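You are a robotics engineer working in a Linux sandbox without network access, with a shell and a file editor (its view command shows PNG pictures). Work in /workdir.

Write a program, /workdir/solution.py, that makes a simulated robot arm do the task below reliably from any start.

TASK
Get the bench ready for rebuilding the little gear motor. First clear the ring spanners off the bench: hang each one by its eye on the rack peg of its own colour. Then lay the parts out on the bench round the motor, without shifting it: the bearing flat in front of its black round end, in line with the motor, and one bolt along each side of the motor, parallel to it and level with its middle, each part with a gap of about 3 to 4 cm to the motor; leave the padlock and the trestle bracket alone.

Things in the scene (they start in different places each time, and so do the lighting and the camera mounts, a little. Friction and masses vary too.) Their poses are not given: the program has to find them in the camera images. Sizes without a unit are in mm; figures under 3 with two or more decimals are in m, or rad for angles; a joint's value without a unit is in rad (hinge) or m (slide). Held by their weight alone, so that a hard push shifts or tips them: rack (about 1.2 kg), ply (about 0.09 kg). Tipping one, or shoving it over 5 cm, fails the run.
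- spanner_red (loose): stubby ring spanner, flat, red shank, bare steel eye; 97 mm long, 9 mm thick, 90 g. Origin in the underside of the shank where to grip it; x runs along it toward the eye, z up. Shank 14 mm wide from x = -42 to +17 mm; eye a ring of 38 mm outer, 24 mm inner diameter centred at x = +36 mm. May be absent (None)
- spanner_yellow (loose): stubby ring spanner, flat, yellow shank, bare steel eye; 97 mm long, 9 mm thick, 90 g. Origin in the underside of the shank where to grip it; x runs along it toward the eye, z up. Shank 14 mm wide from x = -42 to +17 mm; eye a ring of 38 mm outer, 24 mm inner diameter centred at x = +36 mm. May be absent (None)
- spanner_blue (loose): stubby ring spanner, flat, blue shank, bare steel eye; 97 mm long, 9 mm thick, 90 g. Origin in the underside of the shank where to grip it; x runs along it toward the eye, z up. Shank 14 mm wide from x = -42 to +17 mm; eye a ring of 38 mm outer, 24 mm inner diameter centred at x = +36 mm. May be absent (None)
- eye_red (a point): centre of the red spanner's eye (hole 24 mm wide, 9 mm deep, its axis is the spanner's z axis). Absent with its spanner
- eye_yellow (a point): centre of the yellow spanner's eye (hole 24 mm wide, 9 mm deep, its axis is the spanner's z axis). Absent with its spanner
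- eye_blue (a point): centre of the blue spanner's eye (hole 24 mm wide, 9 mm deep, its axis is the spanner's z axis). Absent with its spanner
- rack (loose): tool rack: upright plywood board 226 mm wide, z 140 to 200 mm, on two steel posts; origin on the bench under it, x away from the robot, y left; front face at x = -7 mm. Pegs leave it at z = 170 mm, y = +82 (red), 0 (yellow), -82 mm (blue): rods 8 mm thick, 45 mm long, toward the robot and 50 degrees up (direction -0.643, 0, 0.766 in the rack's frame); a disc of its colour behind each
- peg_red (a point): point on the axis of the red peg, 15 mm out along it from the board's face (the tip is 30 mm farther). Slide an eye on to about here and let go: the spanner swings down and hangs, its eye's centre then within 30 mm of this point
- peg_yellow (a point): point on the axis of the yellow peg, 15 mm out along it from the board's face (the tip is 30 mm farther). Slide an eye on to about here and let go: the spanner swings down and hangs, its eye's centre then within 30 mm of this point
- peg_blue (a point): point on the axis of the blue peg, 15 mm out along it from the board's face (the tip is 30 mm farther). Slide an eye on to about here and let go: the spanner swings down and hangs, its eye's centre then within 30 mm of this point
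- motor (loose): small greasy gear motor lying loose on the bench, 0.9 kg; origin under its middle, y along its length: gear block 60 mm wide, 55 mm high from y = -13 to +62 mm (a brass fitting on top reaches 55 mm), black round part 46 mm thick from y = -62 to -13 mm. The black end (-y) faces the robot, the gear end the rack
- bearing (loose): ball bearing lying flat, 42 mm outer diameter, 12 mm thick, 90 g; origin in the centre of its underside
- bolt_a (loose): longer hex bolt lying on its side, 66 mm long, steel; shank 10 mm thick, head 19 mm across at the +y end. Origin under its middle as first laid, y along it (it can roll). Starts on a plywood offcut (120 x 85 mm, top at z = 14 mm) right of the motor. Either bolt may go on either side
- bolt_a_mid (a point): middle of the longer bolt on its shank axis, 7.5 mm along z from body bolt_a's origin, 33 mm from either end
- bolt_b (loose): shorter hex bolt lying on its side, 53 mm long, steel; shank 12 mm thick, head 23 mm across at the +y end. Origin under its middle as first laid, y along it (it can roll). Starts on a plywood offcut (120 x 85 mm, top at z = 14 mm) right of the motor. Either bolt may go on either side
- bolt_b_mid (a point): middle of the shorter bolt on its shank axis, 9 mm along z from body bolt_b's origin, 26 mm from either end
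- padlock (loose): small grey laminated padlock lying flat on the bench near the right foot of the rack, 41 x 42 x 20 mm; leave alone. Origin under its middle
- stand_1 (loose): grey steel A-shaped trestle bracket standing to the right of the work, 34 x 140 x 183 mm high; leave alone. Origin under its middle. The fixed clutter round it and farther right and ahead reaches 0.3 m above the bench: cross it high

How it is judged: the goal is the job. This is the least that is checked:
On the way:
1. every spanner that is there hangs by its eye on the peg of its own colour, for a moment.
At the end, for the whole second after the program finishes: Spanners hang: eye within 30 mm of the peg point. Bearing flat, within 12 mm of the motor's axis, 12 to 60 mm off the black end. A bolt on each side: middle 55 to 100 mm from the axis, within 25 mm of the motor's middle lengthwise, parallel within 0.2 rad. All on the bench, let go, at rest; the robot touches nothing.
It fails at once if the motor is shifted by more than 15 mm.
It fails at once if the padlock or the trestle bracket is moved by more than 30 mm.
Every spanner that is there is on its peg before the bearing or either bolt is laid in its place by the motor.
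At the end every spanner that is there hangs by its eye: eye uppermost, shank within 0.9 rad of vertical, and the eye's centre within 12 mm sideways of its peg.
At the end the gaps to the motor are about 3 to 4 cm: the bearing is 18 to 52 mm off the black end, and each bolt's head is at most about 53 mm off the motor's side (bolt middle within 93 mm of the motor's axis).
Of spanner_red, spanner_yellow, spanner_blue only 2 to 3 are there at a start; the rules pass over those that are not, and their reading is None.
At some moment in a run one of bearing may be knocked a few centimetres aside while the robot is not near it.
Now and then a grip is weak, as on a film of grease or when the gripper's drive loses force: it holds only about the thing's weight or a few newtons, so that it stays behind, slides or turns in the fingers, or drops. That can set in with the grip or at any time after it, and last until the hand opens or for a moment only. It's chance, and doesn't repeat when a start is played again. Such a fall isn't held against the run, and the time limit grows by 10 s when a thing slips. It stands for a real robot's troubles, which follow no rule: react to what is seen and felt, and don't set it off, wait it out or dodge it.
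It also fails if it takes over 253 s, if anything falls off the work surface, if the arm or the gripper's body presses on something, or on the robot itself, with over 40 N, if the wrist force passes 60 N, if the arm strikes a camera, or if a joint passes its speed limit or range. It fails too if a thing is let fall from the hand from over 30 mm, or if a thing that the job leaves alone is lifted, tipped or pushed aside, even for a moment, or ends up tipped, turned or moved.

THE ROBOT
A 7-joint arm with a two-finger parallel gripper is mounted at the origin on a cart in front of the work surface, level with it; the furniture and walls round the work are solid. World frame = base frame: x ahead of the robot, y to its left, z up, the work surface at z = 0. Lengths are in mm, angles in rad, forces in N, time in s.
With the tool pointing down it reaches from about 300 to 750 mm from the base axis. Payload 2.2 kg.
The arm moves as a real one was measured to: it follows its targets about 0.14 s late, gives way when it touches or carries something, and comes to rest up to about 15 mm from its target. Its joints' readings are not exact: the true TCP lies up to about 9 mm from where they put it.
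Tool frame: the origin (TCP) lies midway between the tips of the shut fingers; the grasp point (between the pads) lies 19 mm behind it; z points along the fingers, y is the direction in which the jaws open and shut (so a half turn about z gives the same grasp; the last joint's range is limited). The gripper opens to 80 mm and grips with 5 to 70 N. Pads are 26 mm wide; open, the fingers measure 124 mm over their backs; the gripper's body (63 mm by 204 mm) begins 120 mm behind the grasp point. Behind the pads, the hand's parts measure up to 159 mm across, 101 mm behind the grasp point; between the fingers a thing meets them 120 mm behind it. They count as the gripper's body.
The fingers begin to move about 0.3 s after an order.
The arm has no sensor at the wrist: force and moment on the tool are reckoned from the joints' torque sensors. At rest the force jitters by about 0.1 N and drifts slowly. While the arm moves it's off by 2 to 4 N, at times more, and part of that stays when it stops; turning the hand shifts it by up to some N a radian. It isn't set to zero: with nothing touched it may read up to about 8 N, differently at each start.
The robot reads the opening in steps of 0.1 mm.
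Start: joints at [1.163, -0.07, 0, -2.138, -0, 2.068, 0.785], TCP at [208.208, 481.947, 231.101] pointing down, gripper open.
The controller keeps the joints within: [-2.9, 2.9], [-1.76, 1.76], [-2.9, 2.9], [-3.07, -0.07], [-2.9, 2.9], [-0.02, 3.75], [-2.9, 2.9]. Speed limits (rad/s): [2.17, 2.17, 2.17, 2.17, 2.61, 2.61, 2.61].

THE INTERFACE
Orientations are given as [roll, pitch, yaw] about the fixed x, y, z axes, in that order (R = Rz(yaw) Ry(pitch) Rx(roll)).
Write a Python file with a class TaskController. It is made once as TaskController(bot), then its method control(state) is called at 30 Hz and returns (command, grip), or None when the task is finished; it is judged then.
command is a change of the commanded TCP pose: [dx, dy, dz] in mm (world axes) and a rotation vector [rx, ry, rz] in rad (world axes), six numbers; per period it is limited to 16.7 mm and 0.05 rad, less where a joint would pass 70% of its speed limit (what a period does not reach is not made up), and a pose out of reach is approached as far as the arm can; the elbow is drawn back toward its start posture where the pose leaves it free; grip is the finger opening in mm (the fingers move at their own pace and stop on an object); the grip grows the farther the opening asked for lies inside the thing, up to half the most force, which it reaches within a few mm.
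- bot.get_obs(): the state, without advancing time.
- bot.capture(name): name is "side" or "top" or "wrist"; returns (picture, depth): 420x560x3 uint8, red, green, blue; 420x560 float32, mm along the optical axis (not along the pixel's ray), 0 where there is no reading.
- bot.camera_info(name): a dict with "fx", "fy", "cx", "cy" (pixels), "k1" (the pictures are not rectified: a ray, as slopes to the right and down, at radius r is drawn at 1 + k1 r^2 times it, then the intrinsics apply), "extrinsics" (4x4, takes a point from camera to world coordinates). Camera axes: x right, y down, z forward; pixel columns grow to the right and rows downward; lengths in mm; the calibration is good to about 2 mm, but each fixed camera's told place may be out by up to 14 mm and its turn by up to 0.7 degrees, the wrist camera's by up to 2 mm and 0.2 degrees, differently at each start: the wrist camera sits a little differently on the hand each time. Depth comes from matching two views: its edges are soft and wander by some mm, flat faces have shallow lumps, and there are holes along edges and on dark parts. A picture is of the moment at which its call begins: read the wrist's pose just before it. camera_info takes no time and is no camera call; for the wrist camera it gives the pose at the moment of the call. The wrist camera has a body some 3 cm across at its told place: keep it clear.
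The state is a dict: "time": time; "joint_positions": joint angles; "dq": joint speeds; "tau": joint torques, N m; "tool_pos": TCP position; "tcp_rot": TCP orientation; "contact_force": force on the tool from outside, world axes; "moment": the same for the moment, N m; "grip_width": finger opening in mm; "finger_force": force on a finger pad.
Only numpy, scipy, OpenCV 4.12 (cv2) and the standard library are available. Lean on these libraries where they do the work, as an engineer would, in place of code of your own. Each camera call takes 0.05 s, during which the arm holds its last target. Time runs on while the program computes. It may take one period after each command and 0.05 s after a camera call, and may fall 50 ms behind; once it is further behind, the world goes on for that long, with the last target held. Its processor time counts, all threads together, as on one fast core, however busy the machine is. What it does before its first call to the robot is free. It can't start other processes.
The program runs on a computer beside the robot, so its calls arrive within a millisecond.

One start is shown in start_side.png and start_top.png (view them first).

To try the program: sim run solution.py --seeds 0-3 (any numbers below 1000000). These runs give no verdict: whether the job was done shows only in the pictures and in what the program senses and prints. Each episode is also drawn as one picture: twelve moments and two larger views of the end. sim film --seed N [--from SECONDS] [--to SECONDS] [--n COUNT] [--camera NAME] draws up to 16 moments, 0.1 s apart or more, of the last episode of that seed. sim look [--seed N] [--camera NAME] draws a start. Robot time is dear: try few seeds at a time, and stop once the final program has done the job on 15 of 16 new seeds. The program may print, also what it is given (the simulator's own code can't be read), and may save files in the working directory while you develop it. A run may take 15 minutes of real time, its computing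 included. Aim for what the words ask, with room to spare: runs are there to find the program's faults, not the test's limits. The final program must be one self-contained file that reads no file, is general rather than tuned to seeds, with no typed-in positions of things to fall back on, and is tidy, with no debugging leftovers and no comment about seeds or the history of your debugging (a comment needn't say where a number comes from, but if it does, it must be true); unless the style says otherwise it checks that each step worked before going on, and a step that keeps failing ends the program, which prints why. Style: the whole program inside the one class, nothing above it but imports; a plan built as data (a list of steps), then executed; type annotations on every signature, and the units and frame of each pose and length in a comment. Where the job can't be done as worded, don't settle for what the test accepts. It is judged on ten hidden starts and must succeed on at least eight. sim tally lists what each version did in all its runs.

View /workdir/start_side.png

View /workdir/start_top.png

```bash
cd /workdir; ls -la; sim --help; sim run --help; sim look --help; sim film --help; nproc; python3 -c "import sys,scipy,numpy;print(sys.version,scipy.__version__,numpy.__version__)"; python3 -c "import matplotlib"
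```

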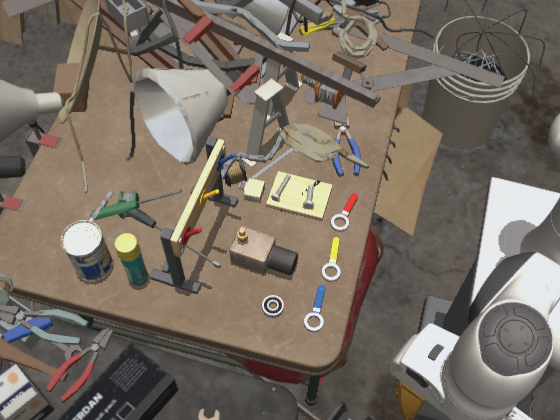

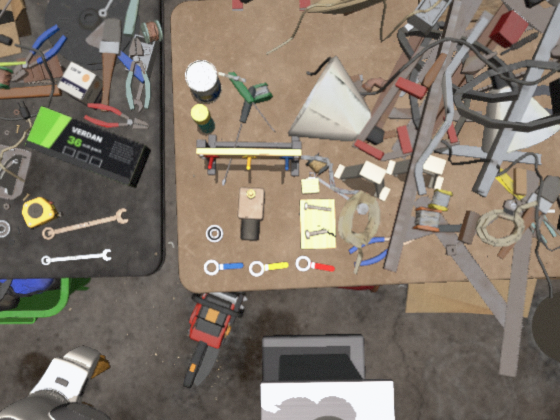

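```text
total 744
drwxr-xr-x  3 agent agent   4096 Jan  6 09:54 .
drwxr-xr-x 23 root  root    4096 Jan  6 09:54 ..
drwxr-xr-x  2 agent agent   4096 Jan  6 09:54 pics
-rw-r--r--  1 agent agent 360185 Jan  1  1970 start_side.png
-rw-r--r--  1 agent agent 387507 Jan  1  1970 start_top.png
usage: sim [-h] {run,look,film,tally} ...

positional arguments:
  {run,look,film,tally}

options:
  -h, --help            show this help message and exit
usage: sim run [-h] [--seeds SEEDS] [--film] program

positional arguments:
  program

options:
  -h, --help     show this help message and exit
  --seeds SEEDS
  --film
usage: sim look [-h] [--seed SEED] [--camera CAMERA]

options:
  -h, --help       show this help message and exit
  --seed SEED
  --camera CAMERA
usage: sim film [-h] [--seed SEED] [--from START] [--to STOP] [--n N]
                [--camera CAMERA]

options:
  -h, --help       show this help message and exit
  --seed SEED
  --from START
  --to STOP
  --n N
  --camera CAMERA
4
3.13.15 (main, Aug  5 2026, 12:25:43) [GCC 15.3.0] 1.16.1 2.3.5
Traceback (most recent call last):
  File "<string>", line 1, in <module>
    import matplotlib
ModuleNotFoundError: No module named 'matplotlib'
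```

```bash
cd /workdir; mkdir -p data; cat > probe.py <<'E'
import numpy as np, pickle, time, os
class TaskController:
    def __init__(s, bot):
        s.bot=bot
    def control(s, st):
        d={'st':st}
        for n in ('top','side','wrist'):
            i=s.bot.camera_info(n); p,z=s.bot.capture(n); d[n]=(p,z,i)
            print(n,i)
        print(st)
        k=len(os.listdir('data'))
        pickle.dump(d,open(f'data/start{k}.pkl','wb'))
        return None
E
sim run probe.py --seeds 0; ls data pics; for s in 1 2 3; do sim look --seed $s; done; ls pics
```

```text
seed 0: ran (1.45 s)
  peaks (forces smoothed over 0.04 s; joint_speed as a share of its limit): {'wrist_N': 0.02, 'joint_speed': 0.0}
  printed:
    top {'fx': 586.80371016341, 'fy': 586.80371016341, 'cx': 276.81828184329083, 'cy': 207.98812725555757, 'k1': 0.02562986260172831, 'extrinsics': array([[-3.01249905e-03, -9.96511450e-01,  8.34017619e-02,
             4.60818419e+02],
           [-9.99994938e-01,  2.91657064e-03, -1.27200869e-03,
             1.08668364e+02],
           [ 1.02432409e-03, -8.34051717e-02, -9.96515192e-01,
             1.44032300e+03],
           [ 0.00000000e+00,  0.00000000e+00,  0.00000000e+00,
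             1.00000000e+00]])}
    side {'fx': 704.5279623707381, 'fy': 704.5279623707381, 'cx': 278.4870330197531, 'cy': 202.81433463809785, 'k1': -0.07220018082186837, 'extrinsics': array([[-9.60018489e-01, -2.33252378e-01,  1.54783165e-01,
             3.37824066e+02],
           [-2.79927726e-01,  8.04296208e-01, -5.24164171e-01,
             7.73795164e+02],
           [-2.22897316e-03, -5.46535395e-01, -8.37433038e-01,
             1.22750783e+03],
           [ 0.00000000e+00,  0.00000000e+00,  0.00000000e+00,
             1.00000000e+00]])}
    wrist {'fx': 334.89846367866954, 'fy': 334.89846367866954, 'cx': 281.0035464059436, 'cy': 211.67979882081124, 'k1': -0.07964780038572172, 'extrinsics': array([[ 9.17554331e-01, -3.82606161e-01, -1.08196932e-01,
             2.54517878e+02],
           [-3.97610382e-01, -8.83056405e-01, -2.49233566e-01,
             5.50474172e+02],
           [-1.85695430e-04,  2.71705561e-01, -9.62380410e-01,
             4.15317390e+02],
           [ 0.00000000e+00,  0.00000000e+00,  0.00000000e+00,
             1.00000000e+00]])}
    {'time': 0.0, 'joint_positions': array([ 1.16299500e+00, -6.93067109e-02, -8.18389773e-04, -2.13746734e+00,
           -1.27820401e-07,  2.06789825e+00,  7.85009041e-01]), 'dq': array([-2.63471414e-03, -8.57944433e-04, -2.02418621e-03,  2.37702587e-05,
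            1.34297332e-03,  4.06359191e-03,  4.53950734e-04]), 'tau': array([  0.71647879, -28.61292762,   0.73023628,  22.79086459,
             0.79719499,   2.12112806,  -0.09382019]), 'tool_pos': array([208.66801954, 481.9392022 , 230.92549762]), 'tcp_rot': array([-3.14153609e+00,  2.62404367e-04,  1.16216961e+00]), 'contact_force': array([ 1.58864783,  0.99788654, -1.54033831]), 'moment': array([ 0.12207912, -0.33236345, -0.08953108]), 'finger_force': 0.0, 'grip_width': 80.497}
1 run
data:
start0.pkl

pics:
picture: /workdir/pics/look_1.png
picture: /workdir/pics/look_2.png
picture: /workdir/pics/look_3.png
look_1.png
look_2.png
look_3.png
```

View /workdir/pics/look_1.png

View /workdir/pics/look_2.png

```bash
cd /workdir; sim run probe.py --seeds 1-7 | grep -E "seed|run"; cat > lib.py <<'E'
import numpy as np, cv2, pickle
def cloud(z,i):
    v,u=np.mgrid[:420,:560]
    K=np.array([[i['fx'],0,i['cx']],[0,i['fy'],i['cy']],[0,0,1]])
    r=cv2.undistortPointsIter(np.stack([u,v],-1).reshape(-1,1,2).astype(np.float32),K,np.array([i['k1'],0,0,0]),None,None,(3,20,1e-8)).reshape(420,560,2)
    P=np.dstack([r*z[...,None],z]); E=i['extrinsics']
    return P@E[:3,:3].T+E[:3,3]
def ortho(p,i,h=0,x0=280,x1=760,y0=-200,y1=380,s=1.0):
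    X,Y=np.meshgrid(np.arange(x1,x0,-s),np.arange(y1,y0,-s),indexing='ij')
    E=i['extrinsics']; P=(np.dstack([X,Y,X*0+h])-E[:3,3])@E[:3,:3]
    a=P[...,:2]/P[...,2:]; a=a*(1+i['k1']*(a**2).sum(-1,keepdims=True))
    return cv2.remap(p,(a[...,0]*i['fx']+i['cx']).astype('f4'),(a[...,1]*i['fy']+i['cy']).astype('f4'),cv2.INTER_LINEAR)
def hcol(h,lo=-10,hi=70):
    return cv2.applyColorMap(np.clip((h-lo)/(hi-lo)*255,0,255).astype('u1'),cv2.COLORMAP_TURBO)
E
python3 -c "
from lib import *
r=[]
for k in range(8):
    d=pickle.load(open(f'data/start{k}.pkl','rb'))
    p,z,i=d['top']; o=ortho(p,i)[...,::-1].copy()
    for x in range(300,760,100): cv2.putText(o,str(x),(0,760-x),0,.4,(0,255,0))
    for y in range(-100,380,100): cv2.putText(o,str(y),(380-y,475),0,.4,(0,255,0))
    r.append(o)
    if k==0:
        p2,z2,i2=d['side']
        cv2.imwrite('pics/h.png',np.vstack([np.hstack([o,hcol(ortho(cloud(z,i)[...,2].astype('f4'),i))]),np.hstack([ortho(p2,i2)[...,::-1],hcol(ortho(cloud(z2,i2)[...,2].astype('f4'),i2))])]))
cv2.imwrite('pics/o.png',np.vstack([np.hstack(r[:3]),np.hstack(r[3:6]),np.hstack(r[5:])]))
"
```

View /workdir/pics/o.png

View /workdir/pics/h.png

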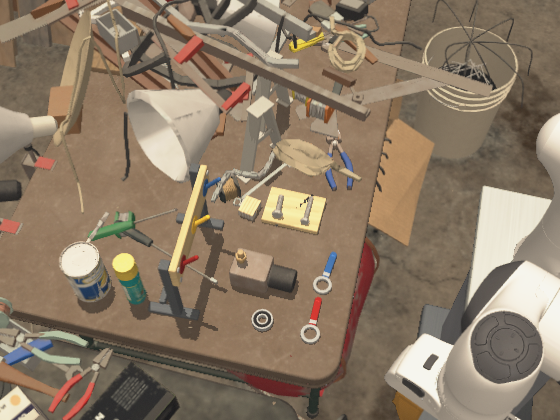

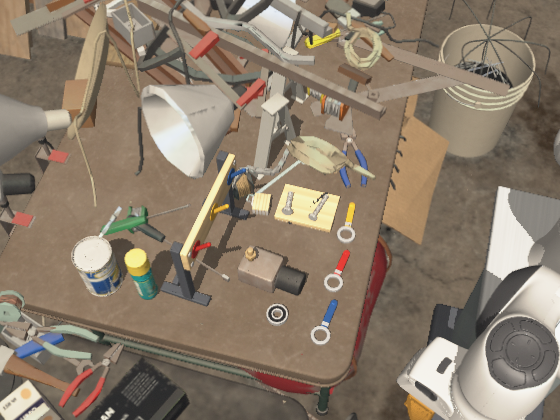

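```text
seed 1: ran (1.45 s)
seed 2: ran (1.45 s)
seed 3: ran (1.45 s)
seed 4: ran (1.45 s)
seed 5: ran (1.45 s)
seed 6: ran (1.45 s)
seed 7: ran (1.45 s)
7 run
```

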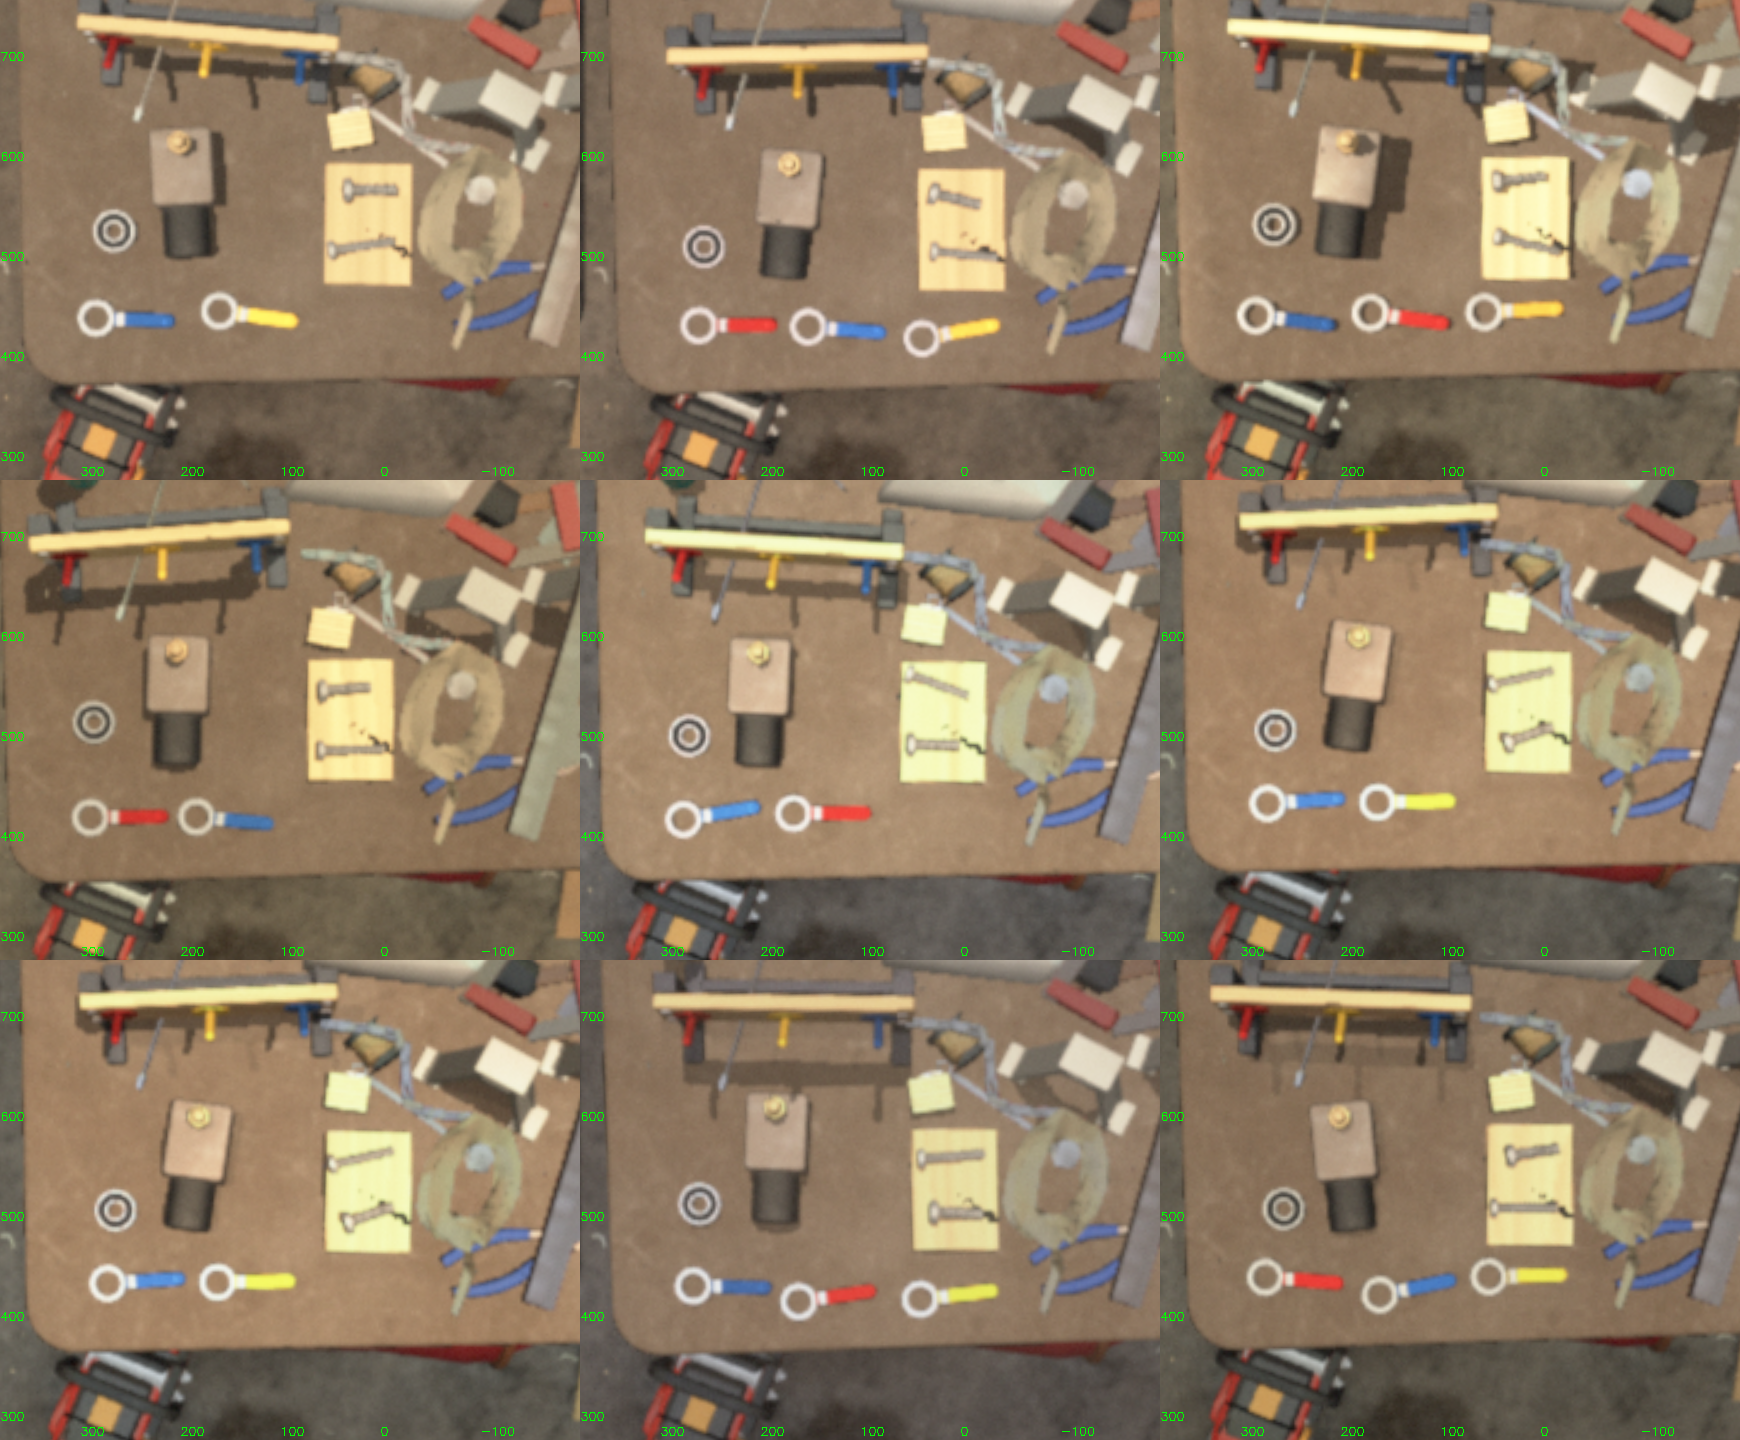

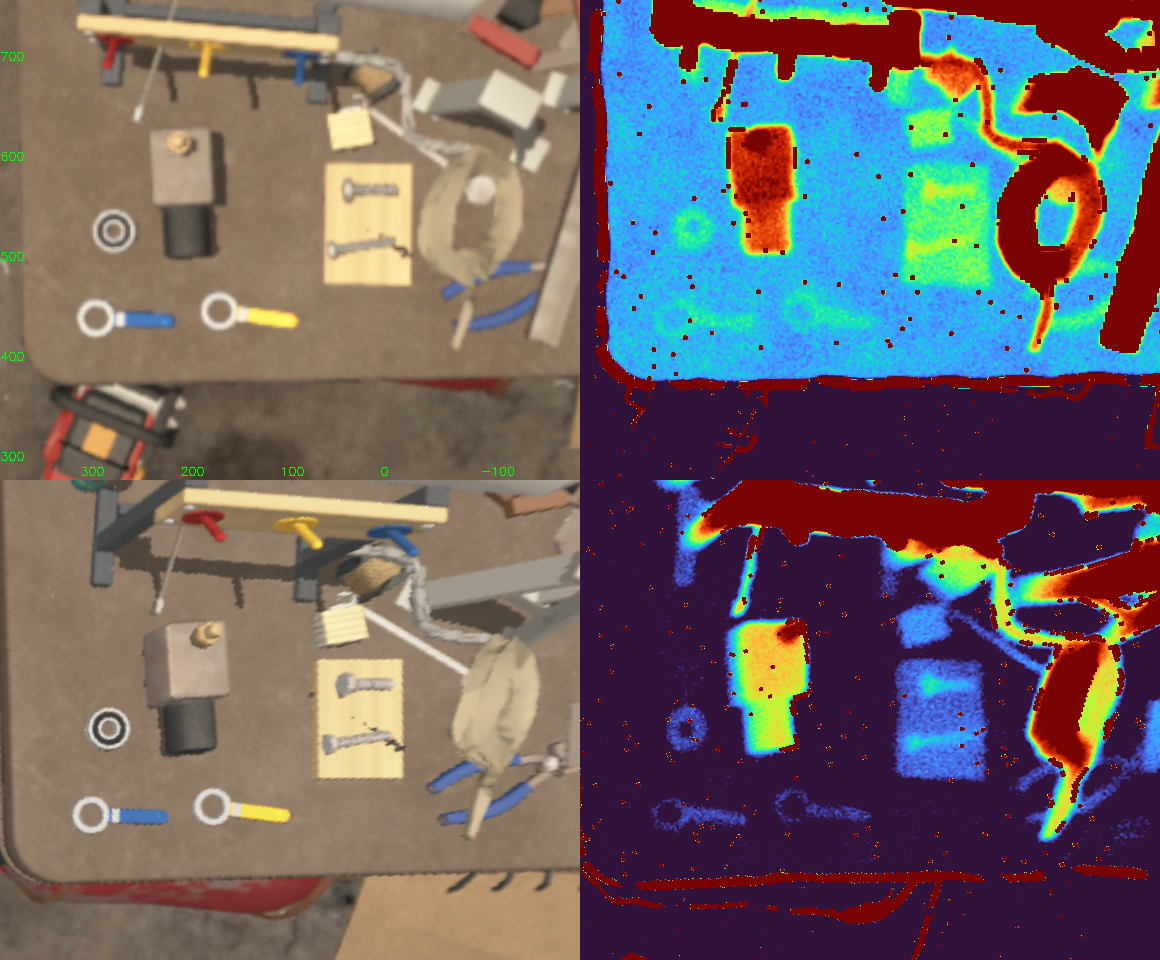

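```bash
cd /workdir; cat > probe2.py <<'E'
import numpy as np, pickle, time, os
from scipy.spatial.transform import Rotation as Rot
class TaskController:
    def __init__(s, bot):
        s.bot=bot; s.g=s.run(); s.grip=80; s.log=[]; s.shots=[]; s.p=None
    def control(s, st):
        s.st=st
        if s.p is None: s.p=st['tool_pos'].copy(); s.R=Rot.from_euler('xyz',st['tcp_rot'])
        s.log.append((st,s.p.copy(),s.R.as_matrix()))
        try: c=next(s.g)
        except StopIteration:
            k=len(os.listdir('data'))
            pickle.dump((s.log,s.shots),open(f'data/probe{k}.pkl','wb')); print(k); return None
        return c,s.grip
    def move(s,p,yaw,tilt=0,v=200,wait=30):
        R=Rot.from_euler('z',yaw)*Rot.from_euler('y',-tilt)*Rot.from_euler('x',np.pi)
        dp=np.array(p)-s.p; dr=(R*s.R.inv()).as_rotvec()
        n=int(30*1.5*max(np.linalg.norm(dp)/v,np.linalg.norm(dr)/1.0))+5
        u=np.linspace(0,1,n+1); u=3*u*u-2*u**3
        for d in np.diff(u):
            s.p=s.p+dp*d; s.R=Rot.from_rotvec(dr*d)*s.R
            yield np.r_[dp*d,dr*d]
        for k in range(wait):
            yield np.zeros(6)
            if k in(5,10,15,29): print('   ',k,(s.st['tool_pos']-s.p).round(1),(Rot.from_euler('xyz',s.st['tcp_rot'])*s.R.inv()).as_rotvec().round(3),s.st['contact_force'].round(1))
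        print(p,yaw,s.st['joint_positions'].round(2))
    def snap(s,n='wrist'):
        st=s.bot.get_obs(); i=s.bot.camera_info(n); p,z=s.bot.capture(n); s.shots.append((p,z,i,st))
    def run(s):
        s.snap('top')
        yield from s.move([480,160,260],np.pi/2); s.snap(); s.snap('side')
        yield from s.move([520,170,260],np.pi); s.snap()
        yield from s.move([520,170,130],np.pi); s.snap()
        s.grip=30
        yield from s.move([520,20,130],np.pi/2); s.snap()
        yield from s.move([430,140,70],np.pi/2); s.snap(); s.snap('side')
        yield from s.move([430,140,30],np.pi/2); s.snap()
        s.grip=14
        yield from s.move([450,170,200],np.pi/4,wait=0)
        yield from s.move([570,170,215],0,0.75); s.snap(); s.snap('side'); s.snap('top')
        yield from s.move([573,170,215],0,0.75)
        yield from s.move([573,173,215],0,0.75)
        yield from s.move([573,173,218],0,0.75)
E
sim run probe2.py --seeds 0; python3 -c "
from lib import *
log,sh=pickle.load(open('data/probe8.pkl','rb'))
r=[s[0][...,::-1] for s in sh]
cv2.imwrite('pics/o.png',np.vstack([np.hstack(r[1:4]),np.hstack(r[4:7]),np.hstack(r[8:11])]))
r=[hcol(np.where(s[1]>0,cloud(s[1],s[2])[...,2],-99),-10,70 if k!=9 else 250) for k,s in enumerate(sh)]
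cv2.imwrite('pics/h.png',np.vstack([np.hstack([r[1],r[3],r[4]]),np.hstack([r[5],r[8],r[9]])]))
"
```

View /workdir/pics/o.png

View /workdir/pics/h.png

```text
seed 0: ran (26.87 s)
  peaks (forces smoothed over 0.04 s; joint_speed as a share of its limit): {'wrist_N': 0.88, 'joint_speed': 0.69}
  printed:
        5 [-3.  -0.7 -3.3] [ 0.002 -0.01  -0.01 ] [-4.9  3.1 -1.9]
        10 [-3.1 -0.4 -3.2] [-0.002 -0.011 -0.009] [-4.2  2.3 -3. ]
        15 [-3.  -0.8 -3. ] [-0.004 -0.012 -0.008] [-3.9  1.5 -2.7]
        29 [-2.6 -2.1 -2.9] [-0.009 -0.013 -0.007] [-3.4  2.7 -2.9]
    [480, 160, 260] 1.5707963267948966 [ 0.57 -0.17 -0.24 -2.18 -0.06  2.02 -0.41]
        5 [-2.4 -2.8 -3.3] [-0.013 -0.013 -0.011] [-11.   -8.8  -2. ]
        10 [-2.4 -2.7 -3.2] [-0.013 -0.013 -0.009] [-10.   -8.8  -2.6]
        15 [-2.4 -2.7 -3.2] [-0.014 -0.013 -0.008] [-9.7 -9.1 -2.9]
        29 [-2.4 -2.8 -3.1] [-0.014 -0.013 -0.008] [-9.2 -8.5 -2.9]
    [520, 170, 260] 3.141592653589793 [ 0.43 -0.04 -0.11 -2.04 -0.02  2.01 -2.02]
        5 [ 0.  -2.2 -1.8] [-0.022  0.004 -0.006] [-9.5 -9.1 -0.3]
        10 [ 0.3 -2.1 -1.7] [-0.021  0.003 -0.006] [-9.1 -9.2 -1.4]
        15 [ 0.3 -2.  -1.7] [-0.021  0.003 -0.006] [-9.5 -9.9 -1.1]
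        29 [ 0.2 -1.8 -1.8] [-0.02   0.003 -0.006] [ -9.2 -10.1  -0.5]
    [520, 170, 130] 3.141592653589793 [ 0.38  0.12 -0.06 -2.18 -0.01  2.29 -2.02]
        5 [ 5.2 -2.9 -6.1] [-0.017  0.015  0.025] [-2.1  2.  -1.9]
        10 [ 5.2 -2.7 -6.1] [-0.017  0.015  0.023] [-1.5  1.2 -1.9]
        15 [ 5.2 -2.3 -6.1] [-0.016  0.015  0.022] [-1.8  1.3 -1.7]
        29 [ 5.2 -2.1 -6.2] [-0.015  0.015  0.022] [-2.9  0.7 -1.9]
    [520, 20, 130] 1.5707963267948966 [ 0.16  0.08 -0.12 -2.25 -0.01  2.31 -0.76]
        5 [ 4.8 -1.5 -7.4] [-0.008  0.016  0.018] [-2.5 -0.3 -1.5]
        10 [ 5.1 -1.5 -6.9] [-0.008  0.015  0.018] [-3.5  0.3 -2.4]
        15 [ 5.2 -1.4 -6.6] [-0.007  0.015  0.018] [-2.9 -0.1 -2.5]
        29 [ 5.3 -1.7 -6.6] [-0.007  0.015  0.017] [-2.8  1.1 -2.5]
    [430, 140, 70] 1.5707963267948966 [ 0.26  0.02  0.05 -2.52 -0.01  2.53 -0.49]
        5 [-1.4 -3.1  0.7] [-0.002  0.007  0.016] [-2.3  1.5 -2.2]
        10 [-1.6 -3.3 -1.1] [-0.002  0.008  0.015] [-1.6 -0.3 -1.7]
        15 [-1.5 -3.2 -1.1] [-0.002  0.008  0.015] [-1.8  0.3 -1. ]
        29 [-1.5 -3.3 -1.1] [-0.003  0.008  0.016] [-2.3 -0.4 -1.9]
    [430, 140, 30] 1.5707963267948966 [ 0.27  0.09  0.04 -2.56 -0.01  2.64 -0.49]
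    [450, 170, 200] 0.7853981633974483 [ 0.3  -0.15  0.05 -2.34 -0.01  2.19  0.31]
        5 [-4.8  1.3 -9.4] [0.004 0.036 0.022] [ 5.6 -5.4  4. ]
        10 [-4.9  2.5 -9.3] [0.003 0.035 0.023] [ 5.7 -4.   4.7]
        15 [-5.1  3.2 -9.1] [0.001 0.034 0.025] [ 5.7 -3.7  4.6]
        29 [-4.9  2.9 -9.1] [-0.     0.033  0.025] [ 6.2 -3.9  4. ]
    [570, 170, 215] 0 [-0.62 -0.23  0.86 -2.6  -0.83  3.15  1.88]
        5 [-5.8  2.  -8.6] [-0.003  0.031  0.023] [ 6.5 -3.4  3.8]
        10 [-5.6  2.1 -8.7] [-0.001  0.031  0.021] [ 6.1 -4.4  3.5]
        15 [-5.5  2.8 -8.7] [0.003 0.031 0.018] [ 6.6 -4.6  3.1]
        29 [-5.   3.9 -8.3] [0.01  0.031 0.012] [ 5.6 -5.3  4. ]
    [573, 170, 215] 0 [-0.66 -0.23  0.9  -2.59 -0.8   3.15  1.87]
        5 [-5.3  4.1 -8.3] [0.012 0.031 0.012] [ 6.9 -6.8  3.1]
        10 [-4.9  4.3 -7.8] [0.011 0.03  0.012] [ 5.7 -7.1  3.4]
        15 [-4.6  4.2 -7.6] [0.011 0.03  0.012] [ 6.1 -6.3  2.8]
        29 [-3.7  4.7 -6.9] [0.012 0.03  0.012] [ 6.9 -7.4  3.4]
    [573, 173, 215] 0 [-0.68 -0.24  0.93 -2.59 -0.74  3.15  1.83]
        5 [-1.9  3.3 -7.8] [0.01  0.028 0.012] [ 4.1 -4.3  3.6]
        10 [-1.5  3.  -7.3] [0.01  0.028 0.012] [ 4.5 -4.3  3.3]
        15 [-1.1  2.7 -6.9] [0.01  0.028 0.011] [ 4.9 -4.9  2.9]
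        29 [-0.1  1.8 -6. ] [0.01  0.027 0.011] [ 5.4 -5.4  3.6]
    [573, 173, 218] 0 [-0.68 -0.24  0.94 -2.59 -0.69  3.15  1.78]
    8
seed 0 drawn, picture: /workdir/pics/film_9_0.png
1 run
```

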